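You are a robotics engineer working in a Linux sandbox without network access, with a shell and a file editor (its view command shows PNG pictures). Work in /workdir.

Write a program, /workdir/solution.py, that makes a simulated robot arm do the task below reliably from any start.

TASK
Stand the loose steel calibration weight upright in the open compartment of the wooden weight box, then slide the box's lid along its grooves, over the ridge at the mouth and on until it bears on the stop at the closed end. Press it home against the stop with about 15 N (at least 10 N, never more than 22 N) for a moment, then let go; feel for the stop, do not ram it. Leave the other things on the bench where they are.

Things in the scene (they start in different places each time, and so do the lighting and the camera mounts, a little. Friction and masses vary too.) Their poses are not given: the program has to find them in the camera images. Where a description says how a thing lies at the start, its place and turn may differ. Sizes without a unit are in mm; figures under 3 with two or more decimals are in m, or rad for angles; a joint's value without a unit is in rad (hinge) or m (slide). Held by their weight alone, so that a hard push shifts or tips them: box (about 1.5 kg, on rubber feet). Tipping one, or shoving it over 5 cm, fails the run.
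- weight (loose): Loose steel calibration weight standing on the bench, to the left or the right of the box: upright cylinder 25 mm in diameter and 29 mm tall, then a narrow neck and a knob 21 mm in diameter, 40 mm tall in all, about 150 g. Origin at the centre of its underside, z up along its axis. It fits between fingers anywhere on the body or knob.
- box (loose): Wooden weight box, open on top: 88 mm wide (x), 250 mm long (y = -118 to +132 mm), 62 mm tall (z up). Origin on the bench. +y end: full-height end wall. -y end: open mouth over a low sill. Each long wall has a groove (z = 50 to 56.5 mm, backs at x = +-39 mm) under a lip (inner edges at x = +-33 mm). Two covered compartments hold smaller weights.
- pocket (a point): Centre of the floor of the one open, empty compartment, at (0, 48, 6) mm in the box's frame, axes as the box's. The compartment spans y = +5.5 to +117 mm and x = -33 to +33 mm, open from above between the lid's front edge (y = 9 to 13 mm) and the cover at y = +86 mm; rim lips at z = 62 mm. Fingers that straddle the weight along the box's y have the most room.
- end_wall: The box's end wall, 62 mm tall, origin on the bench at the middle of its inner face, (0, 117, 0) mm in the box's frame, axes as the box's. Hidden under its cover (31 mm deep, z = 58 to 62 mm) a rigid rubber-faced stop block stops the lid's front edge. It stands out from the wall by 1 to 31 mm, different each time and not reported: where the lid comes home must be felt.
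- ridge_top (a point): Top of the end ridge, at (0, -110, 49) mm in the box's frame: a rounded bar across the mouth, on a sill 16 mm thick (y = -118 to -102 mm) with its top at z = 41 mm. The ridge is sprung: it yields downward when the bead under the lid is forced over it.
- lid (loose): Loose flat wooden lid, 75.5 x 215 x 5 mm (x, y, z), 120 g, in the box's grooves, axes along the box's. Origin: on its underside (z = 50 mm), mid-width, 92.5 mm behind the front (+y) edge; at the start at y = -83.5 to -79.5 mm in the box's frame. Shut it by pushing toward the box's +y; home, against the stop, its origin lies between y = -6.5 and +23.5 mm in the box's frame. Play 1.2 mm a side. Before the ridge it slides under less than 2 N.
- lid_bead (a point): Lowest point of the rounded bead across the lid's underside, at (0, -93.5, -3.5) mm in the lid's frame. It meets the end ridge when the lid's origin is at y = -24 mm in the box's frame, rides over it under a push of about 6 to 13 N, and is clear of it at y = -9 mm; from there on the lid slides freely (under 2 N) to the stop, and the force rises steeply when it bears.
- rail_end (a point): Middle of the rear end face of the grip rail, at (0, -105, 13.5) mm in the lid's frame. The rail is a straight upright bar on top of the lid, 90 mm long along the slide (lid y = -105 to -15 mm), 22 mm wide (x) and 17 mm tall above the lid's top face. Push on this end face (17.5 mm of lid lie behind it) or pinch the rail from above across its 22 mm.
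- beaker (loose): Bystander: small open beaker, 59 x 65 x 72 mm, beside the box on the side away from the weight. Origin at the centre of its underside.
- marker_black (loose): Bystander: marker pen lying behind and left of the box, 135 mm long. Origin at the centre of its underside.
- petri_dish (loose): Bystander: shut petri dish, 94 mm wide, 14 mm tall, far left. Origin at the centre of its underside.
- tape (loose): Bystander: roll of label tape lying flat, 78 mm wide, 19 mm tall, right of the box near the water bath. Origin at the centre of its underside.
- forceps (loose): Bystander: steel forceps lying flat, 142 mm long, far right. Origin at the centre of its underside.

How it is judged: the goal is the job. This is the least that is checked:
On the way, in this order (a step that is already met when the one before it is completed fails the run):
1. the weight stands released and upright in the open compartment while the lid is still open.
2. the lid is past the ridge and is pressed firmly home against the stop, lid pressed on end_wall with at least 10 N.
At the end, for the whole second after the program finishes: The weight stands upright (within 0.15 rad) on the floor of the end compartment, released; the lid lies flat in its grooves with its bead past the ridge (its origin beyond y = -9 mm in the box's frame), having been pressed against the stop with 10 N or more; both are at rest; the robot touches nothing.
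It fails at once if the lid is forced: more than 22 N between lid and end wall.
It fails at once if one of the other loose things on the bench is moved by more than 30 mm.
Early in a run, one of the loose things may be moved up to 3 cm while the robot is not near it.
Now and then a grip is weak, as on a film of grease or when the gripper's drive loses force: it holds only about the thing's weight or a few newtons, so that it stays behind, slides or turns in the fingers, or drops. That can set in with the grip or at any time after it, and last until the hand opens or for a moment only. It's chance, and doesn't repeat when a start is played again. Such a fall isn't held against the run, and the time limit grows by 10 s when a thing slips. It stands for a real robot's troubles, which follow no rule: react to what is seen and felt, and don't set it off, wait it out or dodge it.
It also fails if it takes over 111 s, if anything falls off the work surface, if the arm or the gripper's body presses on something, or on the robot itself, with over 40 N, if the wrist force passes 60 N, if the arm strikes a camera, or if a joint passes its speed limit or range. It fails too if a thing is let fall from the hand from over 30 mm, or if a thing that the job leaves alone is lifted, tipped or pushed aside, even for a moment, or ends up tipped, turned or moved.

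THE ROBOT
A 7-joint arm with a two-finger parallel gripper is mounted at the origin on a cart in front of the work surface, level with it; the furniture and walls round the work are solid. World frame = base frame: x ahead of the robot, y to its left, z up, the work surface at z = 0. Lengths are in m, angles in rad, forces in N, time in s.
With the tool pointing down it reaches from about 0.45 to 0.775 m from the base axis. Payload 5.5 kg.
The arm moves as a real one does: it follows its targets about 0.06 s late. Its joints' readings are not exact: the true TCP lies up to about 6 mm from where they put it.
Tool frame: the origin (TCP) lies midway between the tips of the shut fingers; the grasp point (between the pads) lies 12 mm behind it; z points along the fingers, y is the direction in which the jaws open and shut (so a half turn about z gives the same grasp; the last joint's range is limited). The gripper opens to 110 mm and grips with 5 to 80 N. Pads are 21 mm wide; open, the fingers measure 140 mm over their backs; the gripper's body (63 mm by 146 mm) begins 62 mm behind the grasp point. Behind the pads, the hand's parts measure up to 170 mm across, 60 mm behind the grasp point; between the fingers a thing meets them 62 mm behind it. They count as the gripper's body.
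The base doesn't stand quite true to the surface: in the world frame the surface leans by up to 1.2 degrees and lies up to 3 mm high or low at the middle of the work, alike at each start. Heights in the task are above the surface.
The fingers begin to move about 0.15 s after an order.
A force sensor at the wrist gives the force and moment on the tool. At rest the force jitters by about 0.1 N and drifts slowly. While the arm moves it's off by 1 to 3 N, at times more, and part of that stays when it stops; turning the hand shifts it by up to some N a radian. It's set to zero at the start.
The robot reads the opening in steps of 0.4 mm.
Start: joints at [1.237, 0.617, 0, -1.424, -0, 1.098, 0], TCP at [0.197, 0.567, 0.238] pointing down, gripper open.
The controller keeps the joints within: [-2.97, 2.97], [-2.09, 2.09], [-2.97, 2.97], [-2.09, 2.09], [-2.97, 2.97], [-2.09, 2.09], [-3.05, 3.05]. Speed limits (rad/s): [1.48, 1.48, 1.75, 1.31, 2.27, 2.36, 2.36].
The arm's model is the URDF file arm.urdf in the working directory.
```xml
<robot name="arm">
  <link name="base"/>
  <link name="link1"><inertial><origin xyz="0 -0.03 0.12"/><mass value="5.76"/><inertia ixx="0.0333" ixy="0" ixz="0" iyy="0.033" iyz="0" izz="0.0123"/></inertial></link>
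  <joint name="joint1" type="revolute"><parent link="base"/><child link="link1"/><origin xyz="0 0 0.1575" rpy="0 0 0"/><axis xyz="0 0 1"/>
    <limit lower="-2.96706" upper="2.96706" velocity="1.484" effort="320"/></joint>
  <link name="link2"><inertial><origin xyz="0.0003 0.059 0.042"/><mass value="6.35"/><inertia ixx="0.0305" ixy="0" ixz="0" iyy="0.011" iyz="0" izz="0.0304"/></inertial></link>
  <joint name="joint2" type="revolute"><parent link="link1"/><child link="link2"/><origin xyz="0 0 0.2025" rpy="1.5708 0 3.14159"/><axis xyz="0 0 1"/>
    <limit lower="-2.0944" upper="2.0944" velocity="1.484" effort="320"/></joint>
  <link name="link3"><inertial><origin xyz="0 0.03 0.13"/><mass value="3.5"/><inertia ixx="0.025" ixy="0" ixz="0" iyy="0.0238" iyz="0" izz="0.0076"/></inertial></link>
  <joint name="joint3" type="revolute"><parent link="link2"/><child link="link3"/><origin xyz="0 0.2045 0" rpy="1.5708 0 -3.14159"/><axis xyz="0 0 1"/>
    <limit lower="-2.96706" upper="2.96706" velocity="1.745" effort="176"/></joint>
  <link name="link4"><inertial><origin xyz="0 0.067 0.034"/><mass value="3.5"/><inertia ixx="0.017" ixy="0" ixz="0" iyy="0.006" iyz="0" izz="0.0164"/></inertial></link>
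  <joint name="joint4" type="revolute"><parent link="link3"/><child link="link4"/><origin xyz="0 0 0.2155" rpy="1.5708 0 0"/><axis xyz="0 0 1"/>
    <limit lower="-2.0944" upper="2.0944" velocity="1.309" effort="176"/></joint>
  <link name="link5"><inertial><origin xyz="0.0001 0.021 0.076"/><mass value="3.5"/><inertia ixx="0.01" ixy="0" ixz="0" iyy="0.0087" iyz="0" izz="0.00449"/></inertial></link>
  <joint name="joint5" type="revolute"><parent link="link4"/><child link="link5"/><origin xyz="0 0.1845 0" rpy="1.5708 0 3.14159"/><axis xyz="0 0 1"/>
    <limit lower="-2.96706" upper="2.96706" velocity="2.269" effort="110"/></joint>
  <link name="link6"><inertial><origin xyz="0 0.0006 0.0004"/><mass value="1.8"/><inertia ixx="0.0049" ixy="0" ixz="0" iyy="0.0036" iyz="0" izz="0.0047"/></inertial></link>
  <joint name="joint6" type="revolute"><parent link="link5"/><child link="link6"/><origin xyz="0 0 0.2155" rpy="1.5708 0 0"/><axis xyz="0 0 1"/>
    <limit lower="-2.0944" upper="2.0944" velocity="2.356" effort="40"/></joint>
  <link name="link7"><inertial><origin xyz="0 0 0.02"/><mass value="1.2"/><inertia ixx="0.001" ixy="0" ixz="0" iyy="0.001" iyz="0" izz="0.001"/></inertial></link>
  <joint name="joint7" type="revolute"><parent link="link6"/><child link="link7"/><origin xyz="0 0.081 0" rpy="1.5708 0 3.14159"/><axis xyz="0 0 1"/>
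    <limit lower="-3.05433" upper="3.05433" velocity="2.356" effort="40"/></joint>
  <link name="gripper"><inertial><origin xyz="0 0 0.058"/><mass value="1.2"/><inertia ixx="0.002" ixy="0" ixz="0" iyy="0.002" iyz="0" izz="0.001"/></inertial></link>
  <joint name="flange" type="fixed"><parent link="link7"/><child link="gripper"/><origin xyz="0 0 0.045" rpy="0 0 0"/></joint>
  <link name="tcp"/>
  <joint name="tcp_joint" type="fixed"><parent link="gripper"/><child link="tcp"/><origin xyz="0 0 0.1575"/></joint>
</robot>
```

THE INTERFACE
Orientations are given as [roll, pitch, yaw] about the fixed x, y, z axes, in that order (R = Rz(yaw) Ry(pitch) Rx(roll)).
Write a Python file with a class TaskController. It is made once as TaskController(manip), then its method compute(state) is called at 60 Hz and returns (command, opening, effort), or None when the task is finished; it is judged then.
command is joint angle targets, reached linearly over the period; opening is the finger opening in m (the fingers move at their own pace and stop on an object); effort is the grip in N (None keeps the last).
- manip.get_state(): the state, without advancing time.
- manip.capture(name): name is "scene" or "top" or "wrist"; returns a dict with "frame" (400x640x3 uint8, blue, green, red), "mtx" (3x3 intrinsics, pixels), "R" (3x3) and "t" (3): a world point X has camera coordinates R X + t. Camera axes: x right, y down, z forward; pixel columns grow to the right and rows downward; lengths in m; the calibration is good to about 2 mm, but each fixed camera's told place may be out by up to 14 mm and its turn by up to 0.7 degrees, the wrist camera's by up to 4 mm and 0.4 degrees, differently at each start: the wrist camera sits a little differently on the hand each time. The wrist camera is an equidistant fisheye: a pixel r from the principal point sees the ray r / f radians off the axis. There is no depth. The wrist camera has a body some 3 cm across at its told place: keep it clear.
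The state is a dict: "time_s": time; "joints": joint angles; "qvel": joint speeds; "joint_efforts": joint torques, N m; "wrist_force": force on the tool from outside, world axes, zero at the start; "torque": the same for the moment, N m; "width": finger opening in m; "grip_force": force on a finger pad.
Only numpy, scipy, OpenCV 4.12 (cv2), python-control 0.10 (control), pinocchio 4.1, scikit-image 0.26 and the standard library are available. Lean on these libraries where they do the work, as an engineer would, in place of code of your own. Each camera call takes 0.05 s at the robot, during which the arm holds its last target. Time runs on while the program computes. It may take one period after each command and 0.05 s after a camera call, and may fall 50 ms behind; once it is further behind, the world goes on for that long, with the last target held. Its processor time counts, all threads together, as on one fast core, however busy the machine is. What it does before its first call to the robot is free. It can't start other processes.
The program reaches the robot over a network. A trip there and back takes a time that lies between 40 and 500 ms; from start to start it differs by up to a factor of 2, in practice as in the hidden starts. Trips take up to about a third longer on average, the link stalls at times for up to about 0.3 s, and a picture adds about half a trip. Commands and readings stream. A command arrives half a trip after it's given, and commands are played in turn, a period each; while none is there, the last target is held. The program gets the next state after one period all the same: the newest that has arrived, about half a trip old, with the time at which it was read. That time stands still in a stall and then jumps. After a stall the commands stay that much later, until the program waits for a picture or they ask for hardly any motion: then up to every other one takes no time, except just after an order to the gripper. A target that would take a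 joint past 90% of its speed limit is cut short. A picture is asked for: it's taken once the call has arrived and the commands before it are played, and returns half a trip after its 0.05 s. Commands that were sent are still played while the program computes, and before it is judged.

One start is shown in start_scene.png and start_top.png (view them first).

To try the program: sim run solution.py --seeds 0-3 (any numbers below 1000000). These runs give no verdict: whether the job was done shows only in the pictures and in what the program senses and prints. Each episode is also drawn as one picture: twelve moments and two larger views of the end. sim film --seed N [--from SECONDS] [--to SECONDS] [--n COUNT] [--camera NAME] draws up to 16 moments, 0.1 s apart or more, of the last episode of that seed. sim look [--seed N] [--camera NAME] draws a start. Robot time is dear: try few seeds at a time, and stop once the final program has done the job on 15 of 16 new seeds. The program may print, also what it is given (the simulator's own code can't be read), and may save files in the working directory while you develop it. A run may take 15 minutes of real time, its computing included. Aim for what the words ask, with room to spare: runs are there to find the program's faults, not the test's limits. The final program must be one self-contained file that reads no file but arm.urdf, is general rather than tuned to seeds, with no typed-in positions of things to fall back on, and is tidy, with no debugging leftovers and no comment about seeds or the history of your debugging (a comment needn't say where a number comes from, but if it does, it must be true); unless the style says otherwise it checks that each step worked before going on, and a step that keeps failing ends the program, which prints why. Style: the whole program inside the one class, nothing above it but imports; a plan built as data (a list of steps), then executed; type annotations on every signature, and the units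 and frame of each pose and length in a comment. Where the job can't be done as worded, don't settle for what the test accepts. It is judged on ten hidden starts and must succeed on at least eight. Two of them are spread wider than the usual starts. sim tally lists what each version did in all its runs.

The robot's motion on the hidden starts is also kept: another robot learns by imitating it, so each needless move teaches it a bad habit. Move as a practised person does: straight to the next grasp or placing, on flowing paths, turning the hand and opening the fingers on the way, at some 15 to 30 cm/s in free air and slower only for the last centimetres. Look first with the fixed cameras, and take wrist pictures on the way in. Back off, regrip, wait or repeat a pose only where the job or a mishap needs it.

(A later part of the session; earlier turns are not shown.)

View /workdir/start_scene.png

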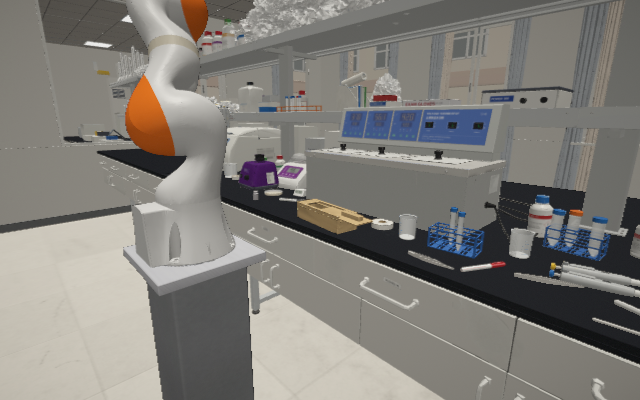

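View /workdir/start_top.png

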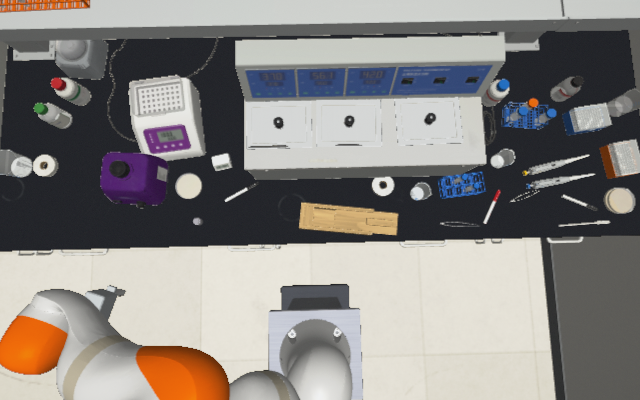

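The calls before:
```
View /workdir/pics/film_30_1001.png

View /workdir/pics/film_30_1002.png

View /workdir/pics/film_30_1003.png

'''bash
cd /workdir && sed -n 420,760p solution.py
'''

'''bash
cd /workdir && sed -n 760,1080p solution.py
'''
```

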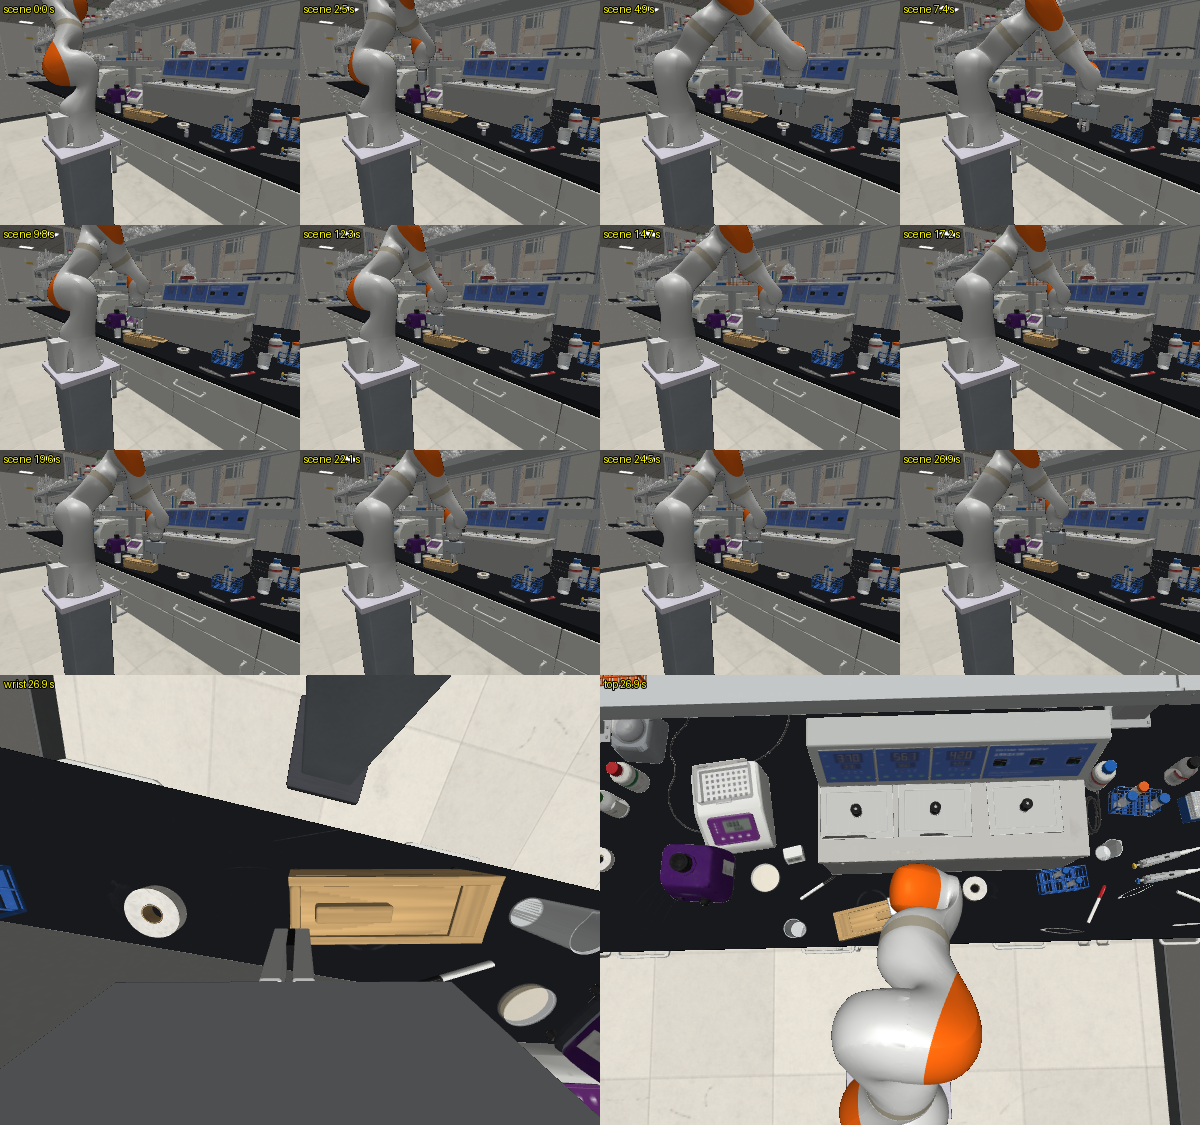

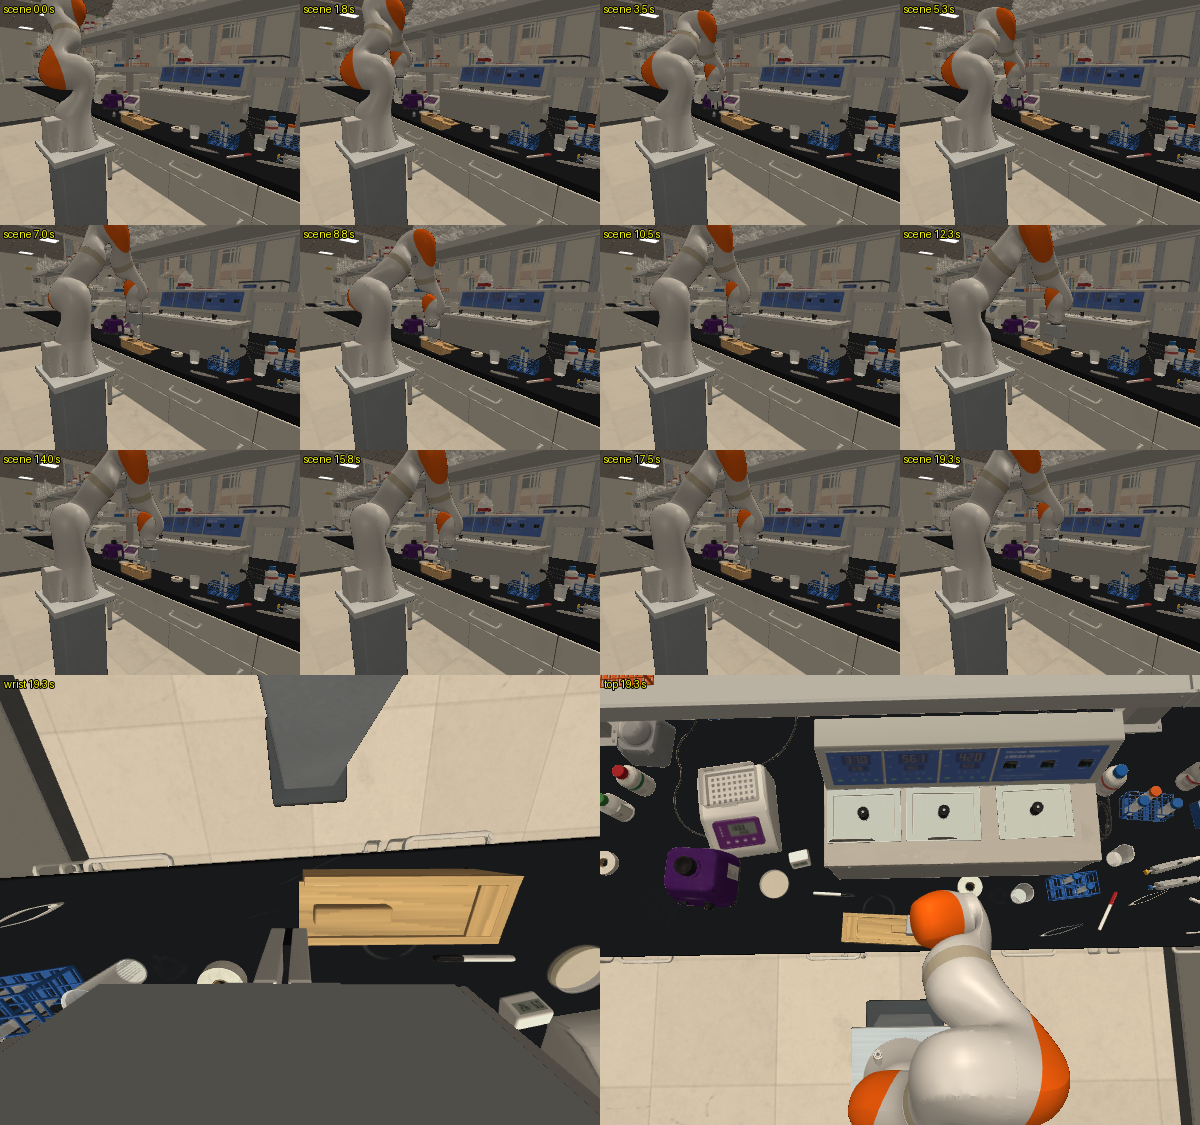

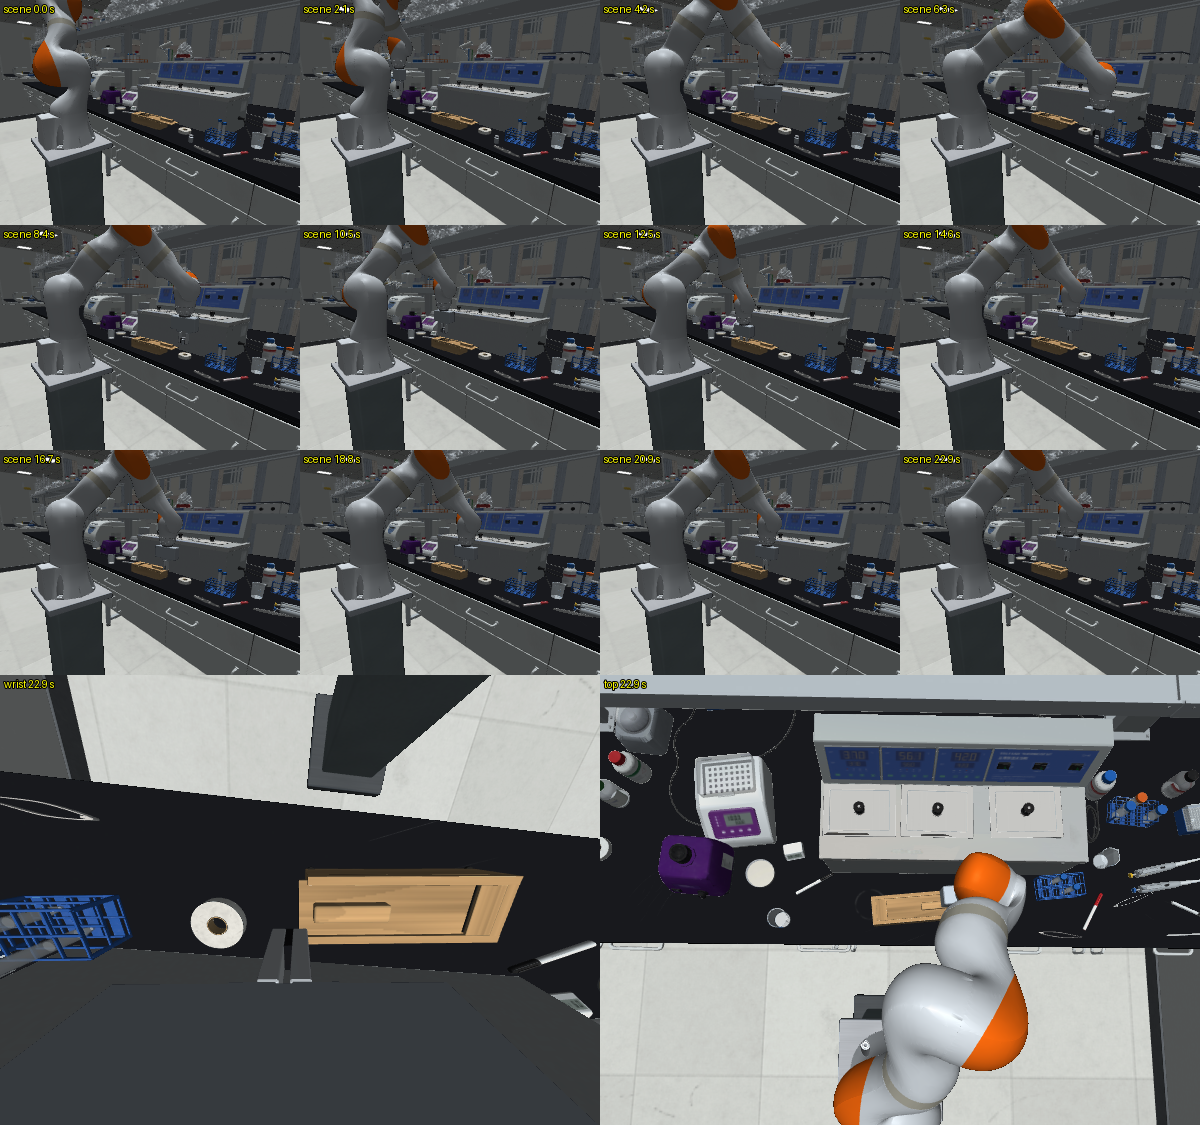

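```text
        self.opening, self.holding = self.RELEASE_OPENING, False
        yield from self._wait(2.0, apart)

    def _check_hold(self) -> str | None:
        """The fault to report if the weight has left the fingers."""
        if not self._hand_is_empty():
            return None
        self.holding, self.dropped = False, True
        return "it slipped from the fingers"

    def _learn_from_first_sighting(self, expected: np.ndarray) -> None:
        """Takes the map's error and the bench's level from the weight, which the map had at expected (m, world)."""
        _, y, z = self._in_box(self.foot)
        self.side, self.map_shift = np.sign(y), (self.foot - expected)[:2]
        # The bench's height under the box, its slope and the sighting share the difference by their variances.
        height, slope, sighting = 0.0025 ** 2, 0.012 ** 2, 0.002 ** 2
        gain = z / (height + slope * y ** 2 + sighting)
        self.box = self.box @ pin.SE3(pin.rpy.rpyToMatrix(gain * slope * y, 0, 0), self.UP * gain * height).homogeneous

    def _await_rest(self) -> Generator[None, None, dict]:
        """Looks at a fallen weight until it no longer rocks or rolls; returns the last picture."""
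        for _ in range(5):
            before = self.foot
            yield
            shot = self._shoot("wrist")
            if not self._spot_weight(shot, [before], True):
                break
            if np.linalg.norm((self.foot - before)[:2]) < 0.002:
                return shot
        self.axis = None
        return shot

    def _spot_weight(self, shot: dict, feet: list[np.ndarray], toppled: bool) -> bool:
        """Sets self.foot and self.axis from a wrist picture; False if it does not show the weight near those feet."""
        match, centre, axis = self._find_weight(shot, feet, toppled)
        if match < (0.68 if toppled and self._box_gap(centre[:2]) > 0 else 0.6):
            return False
        if toppled:  # by now the heights of bench and box tell the depth better than the outline's size does
            rise = self._box_top(centre[:2]) + self._centre_height(axis) - self._in_box(centre)[2]
            if abs(rise) > 0.025:
                return False
            sight = centre - shot["eye"]
            centre = centre + sight * rise / sight[2]
        self.axis = -axis if self.dropped and axis[2] and self._is_upside_down(shot, centre) else axis
        self.foot = centre - self.UP * self._centre_height(self.axis)
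        return True

    # ------------------------------------------------------------------ the state of the job

    def _hand_is_empty(self) -> bool:
        return self.state["width"] < 0.017

    def _weight_is_toppled(self) -> bool:
        return not self.holding and self.axis is not None and self.axis[2] < 0.5

    def _weight_is_placed(self) -> bool:
        x, y, z = self._in_box(self.foot)
        inside = abs(x) < self.POCKET[0][1] and self.POCKET[1][0] < y < self.POCKET[1][1] and z < self.LID[2][0] / 2
        return inside and not self.holding and self.axis is not None and not self._weight_is_toppled()

    def _lid_hides_weight(self) -> bool:
        """Whether the weight is out of sight under the open lid, or the lid leaves the fingers no room beside it."""
        _, y, z = self._in_box(self.foot)
        if self.holding or self.lid_y > self.RIDGE_START - 0.02 or y > self.CASE[1][0] or z > self.LID[2][0] / 2:
            return False
        gap = self._box_gap(self.foot[:2])
        if self.axis is None:
            return gap < 0.03
        pose, _ = self._grasp_pose(self.foot)
        return gap < self.BODY[0] + 0.003 or self._blocked(pose, self.GRASP_OPENING, 0.003)

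    def _lid_covers_pocket(self) -> bool:
        return self.lid_y > self.LID_OPEN + 0.007

    def _box_yaw(self) -> float:
        """Heading of the box's x axis in the world frame, rad."""
        return float(np.arctan2(self.box[1, 0], self.box[0, 0]))

    def _on_box(self, x: float, y: float, z: float) -> np.ndarray:
        """A point of the box's frame in the world frame, m."""
        return (self.box @ (x, y, z, 1))[:3]

    def _in_box(self, points: np.ndarray) -> np.ndarray:
        """World points in the box's frame, m."""
        return (points - self.box[:3, 3]) @ self.box[:3, :3]

    def _pocket(self) -> np.ndarray:
        """The compartment's floor midway between the open lid's front edge and the cover, m, world frame."""
        edge = np.clip(self.lid_y, self.LID_OPEN - 0.005, self.LID_OPEN + 0.007) + self.LID[1][1]
        return self._on_box(0, (edge + self.POCKET[1][1]) / 2, self.POCKET[2][0])

    # ------------------------------------------------------------------ choosing hand poses

    @staticmethod
    def _footprint(poses: np.ndarray, half_x: float, half_y: float, height: float, ahead: float = 0.0,
                   oval: bool = False) -> np.ndarray:
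        """Plan view (..., n, 2; m, world) of a section of the hand in hand poses.

        The section is half_x by half_y, height behind the TCP and ahead of it along x (m, tool frame).
        """
        angles = np.arange(24) * np.pi / 12
        rim = np.c_[np.cos(angles), np.sin(angles)]
        rim = (rim if oval else rim / np.abs(rim).max(axis=1, keepdims=True)) * (half_x, half_y) + (ahead, 0)
        yaw, lean = poses[..., 3:4], poses[..., 4:5]
        turned = (rim[:, 0] * np.cos(lean) - height * np.sin(lean) + 1j * rim[:, 1]) * np.exp(1j * yaw)
        return poses[..., None, :2] + np.stack([turned.real, turned.imag], axis=-1)

    def _fingers(self, poses: np.ndarray, opening: float, margin: float) -> np.ndarray:
        """Footprint (m, world) of both fingertips at an opening (m), widened by a margin (m)."""
        return self._footprint(poses, self.FINGER_WIDTH / 2 + margin, opening / 2 + self.FINGER_THICKNESS + margin, 0.0)

    def _sections(self, poses: np.ndarray) -> list[np.ndarray]:
        """Footprints (m, world) of the gripper's body, the camera, the flange and the wrist in hand poses."""
        return [self._footprint(poses, 0.032, 0.073, 0.074), self._footprint(poses, 0.02, 0.03, 0.138, ahead=-0.079),
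                self._footprint(poses, 0.05, 0.05, 0.165, oval=True),
                self._footprint(poses, 0.065, 0.065, 0.215, oval=True)]

    def _box_gap(self, points: np.ndarray) -> np.ndarray:
        """Distance in plan view from world points (..., 2) to the box with its lid, m; negative inside."""
        local = (points - self.box[:2, 3]) @ self.box[:2, :2]
        gaps = []
        for extent, shift in ((self.CASE, 0.0), (self.LID, self.lid_y)):
            beyond = np.abs(local - np.mean(extent[:2], axis=1) - (0, shift)) - np.ptp(extent[:2], axis=1) / 2
            gaps.append(np.linalg.norm(np.maximum(beyond, 0), axis=-1) + np.minimum(beyond.max(axis=-1), 0))
        return np.minimum(*gaps)

    def _box_top(self, points: np.ndarray) -> np.ndarray:
        """Height (m above the bench) of the box's topmost surface at world points (..., 2)."""
        x, y = np.moveaxis((points - self.box[:2, 3]) @ self.box[:2, :2], -1, 0)
        top = np.zeros_like(x)
        trough = (self.POCKET[0], (self.CASE[1][0], self.POCKET[1][1]), (0.0, self.POCKET[2][0]))
        for extent, shift in ((self.CASE, 0.0), (trough, 0.0), (self.LID, self.lid_y), (self.RAIL, self.lid_y)):
            over = (np.abs(x) < extent[0][1]) & (y - shift > extent[1][0]) & (y - shift < extent[1][1])
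            top = np.where(over, extent[2][1] if extent is trough else np.maximum(top, extent[2][1]), top)
        return top

    def _blocked(self, poses: np.ndarray, opening: float, margin: float) -> np.ndarray:
        """Whether the box is within margin (m) of the fingers at an opening (m) in hand poses."""
        top = self._box_top(self._fingers(poses, opening, margin)).max(axis=-1)
        return (top > 0.01) & (top > self._in_box(poses[..., :3])[..., 2])

    def _crowding(self, kind: str, points: np.ndarray, margin: float) -> np.ndarray:
        """Cost of footprints (..., n, 2; m, world) coming nearer than margin (m) to mapped obstacles of a kind.

        The top map's shift may be that camera's error or a move of the weight alone, so both readings count.
        """
        cost = 0.0
        for shift, share in ((0.0, 1.0),) if kind == "neighbours" else ((self.map_shift, 0.7), (0.0, 0.3)):
            cells = np.moveaxis((points - shift - self.cells[0, 0]) / self.CELL, -1, 0)
            gap = ndimage.map_coordinates(self.gaps[kind], cells, order=1, mode="nearest").min(axis=-1)
            cost = cost + share * (np.maximum(margin - gap, 0) / 0.005) ** 2
        return cost

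    def _overturn(self, place: np.ndarray, yaw: np.ndarray | float) -> np.ndarray:
        """How far (rad, signed, smooth) the last joint would pass its comfortable range with the elbow upright."""
        angle = np.arctan2(place[..., 1], place[..., 0]) + np.pi - yaw
        return np.sign(angle) * np.logaddexp(0, 10 * (np.abs(angle) - 2.85)) / 10

    def _postures(self, place: np.ndarray, turns: np.ndarray, lean: float) -> tuple[np.ndarray, np.ndarray]:
        """Hand poses at a place (m, world), turned from the box's heading (rad), and what each costs.

        The cost counts nearness to the apparatus, joints near their limits and straying from the lean (rad).
        """
        grid = np.array(list(itertools.product(turns, lean + np.arange(-0.3, 0.31, 0.03))))
        poses = np.c_[np.tile(place, (len(grid), 1)), self.turn + self._box_yaw() + grid[:, 0], grid[:, 1]]
        cost = grid[:, 0] ** 2 + 30 * (grid[:, 1] - lean) ** 2 + 1e3 * np.maximum(np.abs(grid[:, 1]) - 0.25, 0)
        cost += 100 * np.maximum(np.abs(self._overturn(place, poses[:, 3])) - 0.7, 0)
        wrist = self._footprint(poses, 0.0, 0.0, self.WRIST_HEIGHT)[:, 0]
        cost += 2e4 * np.maximum(self.WRIST_REACH[0] - np.linalg.norm(wrist, axis=1), 0)
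        cost += sum(self._crowding("apparatus", section, 0.012) for section in self._sections(poses))
        return poses, cost

    def _grasp_pose(self, foot: np.ndarray) -> tuple[np.ndarray, float]:
        """The hand pose with most room round a weight whose underside is at foot (m, world), and its cost."""
        poses, cost = self._postures(foot + self.UP * self.GRASP_HEIGHT, np.radians(np.arange(-110, 111, 5)), 0.0)
        fingers = self._fingers(poses, self.GRASP_OPENING, 0.0)
        cost += 2 * self._crowding("things" if self.axis is None else "neighbours", fingers, 0.008).clip(max=15)
        for margin, price in ((0.007, 1), (0.005, 2), (0.003, 4), (0.001, 8), (-0.002, self.NO_ROOM)):
            cost += price * self._blocked(poses, self.GRASP_OPENING, margin)
        return poses[cost.argmin()], cost.min()

    def _clear_spot(self) -> np.ndarray | None:
        """A hand pose on the bench from which the hand has room to lean an eighth of a turn both ways."""
        poses = np.array([(x, y, 0, np.arctan2(y, x) + np.pi + turn, 0) for turn in np.arange(-1.2, 1.3, 0.2)
                          for x in np.arange(0.43, 0.54, 0.02) for y in np.arange(-0.46, 0.47, 0.02)])
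        poses = poses[self._in_box(poses[:, :3])[:, 1] * self.side >= 0]  # the tall beaker stands on the other side
        cost = np.linalg.norm(poses[:, :2] - self.pose[:2], axis=1)
        cost += 3 * self._crowding("things", self._footprint(poses, 0.03, 0.04, 0.0), 0.01)
        for lean in (-np.pi / 4, np.pi / 4):
            leaning = poses + (0, 0, 0, 0, lean)
            reach = np.linalg.norm(self._footprint(leaning, 0.0, 0.0, self.WRIST_HEIGHT)[:, 0], axis=1)
            cost += self.NO_ROOM * ((reach < self.WRIST_REACH[0]) | (reach > self.WRIST_REACH[1]))
            body, camera, *wrist = self._sections(leaning)
            cost += sum(self._crowding("apparatus", section, 0.02) for section in (body, camera, *wrist))
            for low in (body, camera) if lean > 0 else (body,):
                cost += self._crowding("things", low, 0.0).clip(max=3)
                cost += (np.maximum(0.02 - self._box_gap(low).min(axis=1), 0) / 0.005) ** 2
        pose = poses[cost.argmin()]
        return self._raised(pose, -self._in_box(pose[:3])[2]) if cost.min() < self.NO_ROOM / 4 else None

    def _stand_pose(self) -> np.ndarray:
        """The hand pose that stands the held weight in the compartment, jaws along the box."""
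        poses, cost = self._postures(self._pocket() + self.UP * self.GRASP_HEIGHT, np.zeros(1), self.pose[4])
        return poses[cost.argmin()]

    def _push_pose(self, lid_y: float) -> np.ndarray:
        """The hand pose in which the back of the shut fingers has the lid's origin at lid_y (m along the box's y)."""
        def place(y: float) -> np.ndarray:
            return self._on_box(0, y + self.RAIL[1][0] - self.FINGER_THICKNESS, self.PUSH_HEIGHT)

        ends = [self._postures(place(y), np.zeros(1), 0.0) for y in (self.LID_OPEN - 0.01, self.FARTHEST_HOME)]
        return np.r_[place(lid_y), ends[0][0][(ends[0][1] + ends[1][1]).argmin(), 3:]]

    def _legs_down_to(self, pose: np.ndarray) -> list[Leg]:
        """The way from the hover to just above a grasp: across while above the box, then straight down."""
        above = max(self.CLEAR_HEIGHT - 0.006 - self._in_box(pose[:3])[2], 0.05)
        return [(self._raised(pose, above), self.NEAR), (self._raised(pose, 0.012), self.NEAR)]

    def _legs_to_rail(self) -> list[Leg]:
        """The way over the rail and down behind its end."""
        behind = self._push_pose(self.lid_y - 0.012)
        return [*self._rise(self.CLEAR_HEIGHT),
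                (self._raised(self._push_pose(self.lid_y - 0.016), self.CLEAR_HEIGHT - self.PUSH_HEIGHT), self.FAST),
                (behind, self.NEAR / 1.5), (self._push_pose(self.lid_y + 0.002), self.SLOW)]

    def _rise(self, height: float) -> list[Leg]:
        """The leg straight up to a height (m above the surface), or none if the hand is about there already."""
        rise = height - self._in_box(self.pose[:3])[2]
        return [(self._raised(self.pose, rise), self.NEAR * 1.3)] if rise > 0.01 else []

    @staticmethod
    def _raised(pose: np.ndarray, rise: float) -> np.ndarray:
        """A hand pose moved up by rise, m."""
        return pose + (0, 0, rise, 0, 0)

    # ------------------------------------------------------------------ moving and sensing

    def _tool(self, joints: np.ndarray) -> np.ndarray:
        """Pose (4x4, m) of the tool in the world frame."""
        pin.framesForwardKinematics(self.model, self.data, np.asarray(joints))
        return self.data.oMf[self.tcp].homogeneous.copy()

    def _solve(self, pose: np.ndarray, near: np.ndarray) -> np.ndarray:
        """Joint angles (rad) for a hand pose, starting from nearby ones."""
        q, free = near.copy(), [0, 1, 3, 4, 5, 6]
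        q[2] = -self._overturn(pose[:3], pose[3]) / 0.85  # swinging the elbow out keeps the last joint in range
        rotation = pin.rpy.rpyToMatrix(np.pi, -pose[4], pose[3])
        for _ in range(10):
            tool = self._tool(q)
            error = np.r_[pose[:3] - tool[:3, 3], pin.log3(rotation @ tool[:3, :3].T)]
            if np.abs(error).max() < 1e-6:
                break
            jacobian = pin.computeFrameJacobian(self.model, self.data, q, self.tcp, pin.LOCAL_WORLD_ALIGNED)[:, free]
            q[free] += np.linalg.solve(jacobian.T @ jacobian + 1e-5 * np.eye(6), jacobian.T @ error)
        return np.clip(q, self.model.lowerPositionLimit + 0.01, self.model.upperPositionLimit - 0.01)

    def _go(self, pose: np.ndarray) -> Step:
        """Makes a nearby hand pose the target for one period."""
        self.pose, self.q = pose, self._solve(pose, self.q)
        yield

    def _path(self, legs: tuple[Leg, ...]) -> tuple[np.ndarray, list[int]]:
        """Hand poses along the legs, one per period, and the period at which each leg starts.

        The path bends round the part of the room too near the base, and slows where a joint would be too fast.
        """
        poses, times, starts, q = [self.pose], [0.0], [], self.q
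        for end, speed in legs:
            starts.append(int(times[-1] * self.RATE))
            pieces = int(np.max(np.abs(end - poses[-1]) / (0.02, 0.02, 0.02, 0.15, 0.1))) + 1
            for pose in np.linspace(poses[-1], end, pieces + 1)[1:]:
                wrist = self._footprint(pose, 0.0, 0.0, self.WRIST_HEIGHT)[0]
                pose[:2] += wrist * max(self.WRIST_REACH[0] / np.linalg.norm(wrist) - 1, 0)
                before, q = q, self._solve(pose, q)
                if np.linalg.norm(self._tool(q)[:3, 3] - pose[:3]) > 0.003:
                    raise RuntimeError("the way there is out of the arm's reach")
                times.append(times[-1] + max(np.linalg.norm((pose - poses[-1])[:3]) / speed,
                                             abs(pose[4] - poses[-1][4]) / self.LEAN_SPEED,
                                             np.max(np.abs(q - before) / self.model.velocityLimit) / self.JOINT_SHARE))
                poses.append(pose)
        ticks = np.arange(int(times[-1] * self.RATE) + 2) / self.RATE
        return np.stack([np.interp(ticks, times, column) for column in np.transpose(poses)], axis=1), starts

    def _move(self, *legs: Leg, opening: float | None = None, grip: float | None = None, after: int = 0,
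              until: Callable[[], bool] | None = None) -> Step:
        """Runs through the legs in one flowing move, or stops where it is if until() comes true.

        A new opening (m) or grip (N) is ordered once the given number of legs is done.
        """
        path, starts = self._path(legs)
        window = np.hanning(25) / np.hanning(25).sum()  # a moving average rounds the corners and eases the ends
        padded = np.pad(path, ((len(window) // 2,) * 2, (0, 0)), mode="edge")
        for tick, pose in enumerate(ndimage.convolve1d(padded, window, axis=0, mode="nearest")[2:-1]):
            if tick == starts[after]:
                self.opening = self.opening if opening is None else opening
                self.grip = self.grip if grip is None else grip
            if until is not None and until():
                break
            yield from self._go(pose)

    def _wait(self, seconds: float, until: Callable[[], bool]) -> Step:
        """Holds still until a condition comes true, for at most a time in s."""
        for _ in range(int(seconds * self.RATE)):
            yield
            if until():
                break

    def _force(self, direction: np.ndarray) -> float:
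        """How hard (N) the hand pushes along a direction in world axes."""
        return float((self.rest_force - self.state["wrist_force"]) @ direction)

    def _shoot(self, camera: str) -> dict:
        """Takes a picture; "eye" is the camera's place in m in the world frame, corrected for the wrist camera."""
        shot = dict(self.manip.capture(camera))
        self.state = self.manip.get_state()
        self.rest_force = np.array(self.state["wrist_force"])
        shot.update(eye=-shot["R"].T @ shot["t"], fisheye=camera == "wrist", steel=self._steel(shot["frame"]))
        if shot["fisheye"]:
            if self.eye_shift is None:
                self.eye_shift = self._calibrate_wrist(shot)
            shot["eye"] = shot["eye"] + self._tool(self.q)[:3, :3] @ self.eye_shift
        return shot

    # ------------------------------------------------------------------ camera geometry

    @staticmethod
    def _project(shot: dict, points: np.ndarray) -> np.ndarray:
        """Pixels (..., 2) of world points (..., 3) in m."""
        local = (points - shot["eye"]) @ shot["R"].T
        radius = np.hypot(local[..., 0], local[..., 1]) + 1e-12
        scale = np.arctan2(radius, local[..., 2]) / radius if shot["fisheye"] else 1 / local[..., 2]
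        return local[..., :2] * scale[..., None] * shot["mtx"][0, 0] + shot["mtx"][:2, 2]

    @staticmethod
    def _rays(shot: dict, pixels: np.ndarray) -> np.ndarray:
        """Unit rays (n, 3) in world axes through pixels (n, 2)."""
        flat = (pixels - shot["mtx"][:2, 2]) / shot["mtx"][0, 0]
        radius = np.linalg.norm(flat, axis=1) + 1e-12
        angle = radius if shot["fisheye"] else np.arctan(radius)
        return np.c_[flat * (np.sin(angle) / radius)[:, None], np.cos(angle)] @ shot["R"]
```

```text

    def _sample(self, shot: dict, image: np.ndarray, points: np.ndarray) -> np.ndarray:
        """Values of an image of the shot at world points (m, n, 3) in m."""
        pixels = self._project(shot, points).astype(np.float32)
        return cv2.remap(image, pixels, None, cv2.INTER_LINEAR, borderMode=cv2.BORDER_REPLICATE)

    @staticmethod
    def _silhouette(shot: dict, solid: np.ndarray) -> tuple[np.ndarray, np.ndarray]:
        """Corners (m, world) of a convex solid's outline, and the outward unit normal of each side."""
        towards = solid - shot["eye"]
        hull = cv2.convexHull((towards[:, :2] / -towards[:, 2:] * 1e3).astype(np.float32), returnPoints=False)[:, 0]
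        normals = np.cross(towards[hull], np.roll(towards[hull], -1, axis=0))
        normals *= -np.sign(normals @ towards.mean(axis=0))[:, None]
        return solid[hull], normals / np.linalg.norm(normals, axis=1, keepdims=True)

    def _outside(self, shot: dict, rays: np.ndarray, solids: list[np.ndarray]) -> np.ndarray:
        """How far (pixels) each ray passes outside the joint outline of convex solids; negative inside."""
        sines = [(rays @ self._silhouette(shot, solid)[1].T).max(axis=1) for solid in solids]
        return np.min(sines, axis=0) * shot["mtx"][0, 0]

    def _hand_solids(self) -> list[np.ndarray]:
        """Corners (m, world) of blocks that cover the hand, and what it holds, in a wrist picture."""
        tool, inner = self._tool(self.q), self.state["width"] / 2
        extents = [((-0.013, 0.013), (side * inner, side * (inner + self.FINGER_THICKNESS)), (-0.075, 0.0))
                   for side in (-1, 1)]
        extents.append(((-0.034, 0.034), (-0.085, 0.085), (-0.076, -0.072)))
        if self.holding:
            extents.append(((-0.015, 0.015), (-inner, inner), (-0.035, 0.012)))
        return [np.array(list(itertools.product(*extent))) @ tool[:3, :3].T + tool[:3, 3] for extent in extents]

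    def _calibrate_wrist(self, shot: dict) -> np.ndarray:
        """Error of the wrist camera's told place (m, tool frame), from where the fingers appear."""
        tool = self._tool(self.q)
        pad, back = (self.state["width"] / 2 + depth for depth in (self.PAD_THICKNESS, self.FINGER_THICKNESS))
        face = -self.FINGER_WIDTH / 2
        sides = [((back, -0.002), (back, -0.045), (1, 0)), ((pad, -0.002), (pad, -0.020), (1, 0)),
                 ((pad + 0.002, 0), (back - 0.002, 0), (0, 2))]  # start, end, normal as (y, z), m, tool frame
        points, normals = [], []
        for side, (start, end, normal) in itertools.product((-1, 1), sides):
            points += [(face, side * y, z) for y, z in np.linspace(start, end, 10)]
            normals += [(0, *normal)] * 10
        points, normals = np.array(points) @ tool[:3, :3].T + tool[:3, 3], np.array(normals) @ tool[:3, :3].T
        frame = shot["frame"].astype(np.float32)

        def contrast(shifts: np.ndarray, reach: float) -> np.ndarray:
            moved = points - (shifts @ tool[:3, :3].T)[:, None]
            one, other = (self._sample(shot, frame, moved + side * normals) for side in (-reach, reach))
            return np.sqrt(np.linalg.norm(one - other, axis=2)).mean(axis=1) - 3e3 * (shifts ** 2).sum(axis=1)

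        def sharpness(shift: np.ndarray) -> float:
            return contrast(shift[None], 0.0005)[0]

        shifts = np.array(list(itertools.product(np.linspace(-0.005, 0.005, 11), repeat=3)))
        return self._climb(sharpness, shifts[contrast(shifts, 0.0008).argmax()])

    @staticmethod
    def _climb(score: Callable[[np.ndarray], float], start: np.ndarray) -> np.ndarray:
        """The nearest maximum of a score over a few lengths in m."""
        def loss(x: np.ndarray) -> float:
            return -score(x)

        simplex = np.vstack([start, start + 0.001 * np.eye(len(start))])
        options = {"initial_simplex": simplex, "xatol": 5e-5, "fatol": np.inf, "maxfev": 200}
        return optimize.minimize(loss, start, method="Nelder-Mead", options=options).x

    # ------------------------------------------------------------------ finding the box

    @staticmethod
    def _wood(frame: np.ndarray) -> np.ndarray:
        """Mask of the wood-coloured pixels."""
        hsv = cv2.cvtColor(frame, cv2.COLOR_BGR2HSV)
        tan = cv2.inRange(hsv, (7, 65, 35), (32, 200, 255)) > 0
        if not tan.any():
            return tan
        warmth = cv2.subtract(frame[..., 2], frame[..., 0])
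        lit = tan & (warmth > max(25, 0.4 * np.percentile(warmth[tan], 90)))
        # Wood in shade is as saturated as lit wood; the lens's glow round the box is not.
        shaded = tan & (warmth > 14) & (hsv[..., 1] > 0.9 * np.median(hsv[lit if lit.any() else tan, 1]))
        return lit | shaded

    @staticmethod
    def _largest(mask: np.ndarray, within: np.ndarray | bool = True) -> np.ndarray:
        """The connected part of a mask that has the most pixels within a region."""
        labels = measure.label(mask)
        return mask & (labels == np.bincount(labels[mask & within], minlength=1).argmax())

    def _box_solids(self, box: np.ndarray, lid_y: float, sides: bool = True) -> list[np.ndarray]:
        """Corners (m, world) of case, lid and rail, for a box pose (4x4) and a lid origin (m along its y)."""
        case = self.CASE if sides else (*self.CASE[:2], (self.CASE[2][1] - 0.001, self.CASE[2][1]))
        return [(np.array(list(itertools.product(*extent))) + (0, shift, 0)) @ box[:3, :3].T + box[:3, 3]
                for extent, shift in ((case, 0.0), (self.LID, lid_y), (self.RAIL, lid_y))]

    def _wood_rim(self, shot: dict) -> np.ndarray:
        """Unit rays (world axes) along the outline of the wood where the box is expected."""
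        expected = np.zeros(shot["frame"].shape[:2], np.uint8)
        corners = self._project(shot, np.vstack(self._box_solids(self.box, self.lid_y)))
        cv2.fillConvexPoly(expected, cv2.convexHull(corners.astype(np.int32)), 1)
        wood = ndimage.binary_fill_holes(self._largest(self._wood(shot["frame"]), expected > 0))
        warmth, kernel = shot["frame"][..., 2].astype(np.float32) - shot["frame"][..., 0], np.ones((5, 5), np.uint8)
        high, low = cv2.dilate(warmth, kernel), cv2.erode(warmth, kernel)
        rim = (cv2.morphologyEx(wood.astype(np.uint8), cv2.MORPH_GRADIENT, kernel) > 0) & (high - low > 12)
        contours = [line for line in measure.find_contours(warmth - (high + low) / 2, 0, mask=rim) if len(line) > 12]
        pixels = np.vstack(contours + [np.zeros((0, 2))])[:, ::-1]
        rays = self._rays(shot, pixels[::1 + len(pixels) // 400])
        return rays[self._outside(shot, rays, self._hand_solids()) > 3] if shot["fisheye"] else rays

    def _fit_box(self, shot: dict, keep_level: bool = False) -> bool:
        """Refines self.box and self.lid_y on the wood's outline; False if they don't fit it.

        With keep_level the box's height and slope are taken as known.
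        """
        rays = self._wood_rim(shot)
        if len(rays) < 60:
            return False
        # The guess and how far it may be out: x, y, z in m (world), roll, pitch, yaw in rad, the lid's place in m.
        guess = np.r_[self.box[:3, 3], pin.rpy.matrixToRpy(self.box[:3, :3]), self.lid_y]
        spread = np.array([0.03, 0.03, 0.005, 0.012, 0.012, 0.2, 0.01 if self.lid_moved or self.dropped else 0.002])
        if keep_level:
            spread[2:5] = 1e-5
        if not shot["fisheye"]:
            spread[6] = 1e-5  # the fixed cameras are too far off to tell the lid's place

        def unpack(change: np.ndarray) -> tuple[np.ndarray, float]:
            x = guess + change * spread
            return pin.SE3(pin.rpy.rpyToMatrix(x[3:6]), x[:3]).homogeneous, x[6]

        def misfit(change: np.ndarray, sides: bool, scale: float) -> np.ndarray:
            off = self._outside(shot, rays, self._box_solids(*unpack(change), sides))
            return np.r_[np.sign(off) * scale * np.sqrt(np.log1p((off / scale) ** 2)), change]  # Cauchy loss, prior

        fits = []
        for sides in (True, False):  # in deep shade the box's sides may not show as wood
            change = np.zeros(7)
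            for scale in (30.0, 4.0, 0.7):
                change = optimize.least_squares(misfit, change, args=(sides, scale), max_nfev=12, ftol=1e-3).x
            fits.append((np.mean(np.abs(misfit(change, sides, 30.0)[:len(rays)]) < 1.5), change))
            if fits[-1][0] > 0.85:
                break
        share, change = max(fits, key=itemgetter(0))
        if share > 0.6:
            self.box, self.lid_y = unpack(change)
        return bool(share > 0.6)

    # ------------------------------------------------------------------ the bench from above

    def _plan_view(self, shot: dict, height: float) -> np.ndarray:
        """The picture laid on the map's cells at a height in m."""
        return self._sample(shot, shot["frame"], np.dstack([self.cells, np.full(self.cells.shape[:2], height)]))

    def _find_box(self, shot: dict) -> bool:
        """Sets self.box from a top picture; the closed end is the one to the robot's left."""
        spots = self.cells[self._largest(self._wood(self._plan_view(shot, self.LID[2][1])))]
        if len(spots) * self.CELL ** 2 < 0.015:
            return False
        along = np.linalg.eigh(np.cov(spots.T))[1][:, 1]
        along *= np.sign(along[1])
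        origin = spots.mean(axis=0) - along * (self.CASE[1][1] + self.lid_y + self.LID[1][0]) / 2
        rotation = pin.rpy.rpyToMatrix(*pin.rpy.matrixToRpy(self.box[:3, :3])[:2], np.arctan2(-along[0], along[1]))
        self.box = pin.SE3(rotation, np.r_[origin, self.box[2, 3]]).homogeneous
        return self._fit_box(shot, keep_level=True)

    def _find_discs(self, shot: dict) -> list[np.ndarray]:
        """Places (m, world) where a top picture shows a light disc of the weight's size, clearest first."""
        view = self._plan_view(shot, 0.025)
        bench = cv2.morphologyEx(view.max(axis=2), cv2.MORPH_OPEN, np.ones((41, 41), np.uint8))
        steel = np.maximum(self._steel(view) - bench, 0)
        steel[ndimage.binary_dilation(self._largest(self._wood(view)), iterations=2)] = 0

        def circle(radius: float, count: int) -> list[np.ndarray]:
            angles = np.arange(count) * 2 * np.pi / count
            steps = np.rint(np.c_[np.cos(angles), np.sin(angles)] * radius / self.CELL).astype(int)
            return [np.roll(steel, step, axis=(0, 1)) for step in steps]

        inside = np.sort(circle(0.008, 8) + [steel], axis=0)[1]
        around = np.sort(circle(0.022, 20), axis=0)[-3]
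        score = cv2.blur((inside - around) / (inside + around + 30), (3, 3)) * (self.gaps["apparatus"] > 0)
        peaks = feature.peak_local_max(score, min_distance=8, threshold_abs=0.5, num_peaks=4, exclude_border=10)
        return [np.r_[self.cells[row, column], 0] for row, column in peaks]

    def _bare_and_box(self, shot: dict, height: float) -> tuple[np.ndarray, np.ndarray]:
        """Which cells, at a height in m, look like bare bench (dark, even and colourless), and which like the box."""
        view = cv2.GaussianBlur(self._plan_view(shot, height), (3, 3), 0)
        even = cv2.morphologyEx(view, cv2.MORPH_GRADIENT, np.ones((3, 3), np.uint8)).max(axis=2) < 10
        bare = even & (view.max(axis=2) < 130) & (cv2.subtract(view[..., 0], view[..., 1]) < 12)
        wood = self._largest(self._wood(view), self._box_gap(self.cells) < 0)
        return ndimage.binary_opening(bare, np.ones((3, 3))), ndimage.binary_dilation(wood, iterations=4)

    def _map_bench(self, shot: dict) -> list[np.ndarray]:
        """Maps from a top picture all that is neither bare bench, box nor weight; returns the discs it shows."""
        bare, is_box = self._bare_and_box(shot, 0.0)
        patches = measure.label(bare)
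        in_line_with_box = patches[np.abs(self.cells[..., 0] - self.box[0, 3]) < 0.02]
        bare &= (np.bincount(in_line_with_box, minlength=patches.max() + 1) > 300)[patches]
        clutter = ~bare & ~is_box
        # The tall apparatus is whatever is broader than any loose thing and is not the floor in front.
        broad = measure.label(cv2.morphologyEx(clutter.astype(np.uint8), cv2.MORPH_OPEN, np.ones((41, 41), np.uint8)))
        self.gaps["apparatus"] = self._gap_map((broad > 0) & ~np.isin(broad, broad[0]))
        things = ndimage.binary_erosion(clutter, iterations=2)
        discs = self._find_discs(shot)
        for foot in discs[:1]:
            seen_at = shot["eye"] + (foot - shot["eye"]) / (1 - self.WEIGHT_HEIGHT / 2 / shot["eye"][2])
            things &= np.linalg.norm(self.cells - seen_at[:2], axis=2) > 0.026
        self.gaps["things"] = self._gap_map(things)
        return discs

    def _map_neighbours(self, shot: dict) -> None:
        """Maps what a wrist picture shows lying round the sighted weight."""
        height = self.foot[2] + 0.006
        bare, is_box = self._bare_and_box(shot, height)
        things = ndimage.binary_erosion(~bare & ~is_box)
        things &= np.linalg.norm(self.cells - self.foot[:2], axis=2) < 0.07
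        rays = np.c_[self.cells[things], np.full(things.sum(), height)] - shot["eye"]
        rays /= np.linalg.norm(rays, axis=1, keepdims=True)
        solids = self._weight_solids(self.foot + self.UP * self._centre_height(self.axis), self.axis)
        things[things.copy()] = self._outside(shot, rays, solids + self._hand_solids()) > 8
        things[0, 0] = True  # an empty mask has no distances
        self.gaps["neighbours"] = self._gap_map(things)

    def _gap_map(self, mask: np.ndarray) -> np.ndarray:
        """Distance (m) from each cell to the cells of a mask; negative inside."""
        return (ndimage.distance_transform_edt(~mask) - ndimage.distance_transform_edt(mask)) * self.CELL

    # ------------------------------------------------------------------ finding the weight

    @staticmethod
    def _steel(frame: np.ndarray) -> np.ndarray:
        """An image that is bright where the picture is both light and colourless."""
        blue, green, red = cv2.split(frame.astype(np.float32))
        low, high = np.minimum(np.minimum(blue, green), red), np.maximum(np.maximum(blue, green), red)
        return np.maximum(2 * low - high, 0)

    def _weight_solids(self, centre: np.ndarray, axis: np.ndarray) -> list[np.ndarray]:
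        """Points (m, world) on the rims of the weight's body and of its knob."""
        angles = np.linspace(0, 2 * np.pi, 24, endpoint=False)
        ring = np.c_[np.cos(angles), np.sin(angles)] @ linalg.null_space(axis[None]).T
        return [np.vstack([centre + ring * radius + axis * (height - self.WEIGHT_HEIGHT / 2) for height in heights])
                for radius, heights in (self.BODY, self.KNOB)]

    def _weight_outline(self, shot: dict, centre: np.ndarray, axis: np.ndarray) -> tuple[np.ndarray, np.ndarray]:
        """Points round the weight's outline (m, world axes, from its centre) and their outward normals."""
        solids = self._weight_solids(centre, axis)
        points, normals = [], []
        for solid, other, count in ((*solids, 32), (*solids[::-1], 20)):
            corners, outward = self._silhouette(shot, solid)
            sides = np.roll(corners, -1, axis=0) - corners
            seen = np.r_[0, np.cumsum(np.linalg.norm(np.cross(sides, corners - shot["eye"]), axis=1))]
            place = np.interp(np.linspace(0, seen[-1], count, endpoint=False), seen, np.arange(len(seen)))
            side = place.astype(int)
            rim = corners[side] + sides[side] * (place - side)[:, None]
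            visible = self._outside(shot, rim - shot["eye"], [other]) > 0
            points.append(rim[visible] - centre)
            normals.append(outward[side[visible]])
        return np.vstack(points), np.vstack(normals)

    def _weight_match(self, shot: dict, centres: np.ndarray, outline: tuple[np.ndarray, np.ndarray],
                      reach: float) -> np.ndarray:
        """How well (0 to 1) the picture shows that outline at each centre (m, world), to within reach (m)."""
        points, normals = centres[:, None] + outline[0], outline[1]
        step = (self._sample(shot, shot["steel"], points - reach * normals)
                - self._sample(shot, shot["steel"], points + reach * normals))
        return (np.maximum(step, -0.3 * step) / (np.abs(step) + 15)).mean(axis=1)

    def _find_weight(self, shot: dict, feet: list[np.ndarray], toppled: bool) -> tuple[float, np.ndarray, np.ndarray]:
        """Match (0 to 1), centre (m, world) and axis of what is most like the weight round points (m, world) below."""
        axes = [self.UP]
        if toppled:
            axes += [np.array([np.cos(angle), np.sin(angle), 0]) for angle in np.radians(np.arange(0, 360, 15))]
        span = np.linspace(-self.PATCH / 2, self.PATCH / 2, 25)
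        patch = np.stack(np.meshgrid(span, span, [0.0]), axis=-1).reshape(-1, 3)
        rough = []
        for foot, axis in itertools.product(feet, axes):
            middle = foot + self.UP * self._centre_height(axis)
            matches = self._weight_match(shot, middle + patch, self._weight_outline(shot, middle, axis), 0.002)
            rough.append((matches.max() + 0.05 * axis[2], middle + patch[matches.argmax()], axis))
        rough.sort(key=itemgetter(0), reverse=True)
        fits = [(*self._fit_weight(shot, centre, axis), axis) for _, centre, axis in rough[:5 if toppled else 2]]
        return fits[np.argmax([match + 0.05 * axis[2] for match, _, axis in fits])]  # upright is likelier

    def _fit_weight(self, shot: dict, guess: np.ndarray, axis: np.ndarray) -> tuple[float, np.ndarray]:
        """Match (0 to 1) and centre (m, world) of the weight's outline, refined from a guess at the centre."""
        outline = self._weight_outline(shot, guess, axis)
        sight = (guess - shot["eye"]) / np.linalg.norm(guess - shot["eye"])
        basis = np.array([(1, 0, 0), (0, 1, 0), 5 * sight])  # depth changes the outline least

        def score(move: np.ndarray) -> float:
            return self._weight_match(shot, (guess + move @ basis)[None], outline, 0.0006)[0] - 500 * move[2] ** 2

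        centre = guess + self._climb(score, np.zeros(3)) @ basis
        return self._weight_match(shot, centre[None], outline, 0.0012)[0], centre

    def _is_upside_down(self, shot: dict, centre: np.ndarray) -> bool:
        """Whether a standing weight (centre in m, world) lacks the dark line of the neck below its top face."""
        back = shot["eye"] - centre
        slant = np.linalg.norm(back[:2]) / back[2]
        if slant < 0.2:
            return False  # seen from straight above, either end looks the same
        towards = np.r_[back[:2], 0] / np.linalg.norm(back[:2])
        top = centre + self.UP * self.WEIGHT_HEIGHT / 2
        line = top + towards * np.linspace(0.002, 0.014 + 0.016 * slant, 50)[:, None]  # m, world: down its near side
        profile = self._sample(shot, shot["steel"], line[None])[0]
        return bool(np.max(profile - np.minimum.accumulate(profile)) < 0.05 * profile[0])

    def _centre_height(self, axis: np.ndarray) -> float:
        """Height (m) of the weight's centre above what it rests on, standing or lying."""
        return self.WEIGHT_HEIGHT / 2 if axis[2] else self.BODY[0]

    def _sag(self, shot: dict) -> float:
        """How far (m) the held weight has slid down in the fingers."""
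        sags = np.arange(-0.004, 0.03, 0.0005)
        centre = self.pose[:3] + self.UP * (self.WEIGHT_HEIGHT / 2 - self.GRASP_HEIGHT)
        matches = [self._weight_match(shot, place[None], self._weight_outline(shot, place, self.UP), 0.001)[0]
                   for place in centre - sags[:, None] * self.UP]
        return float(sags[np.argmax(matches)])
```

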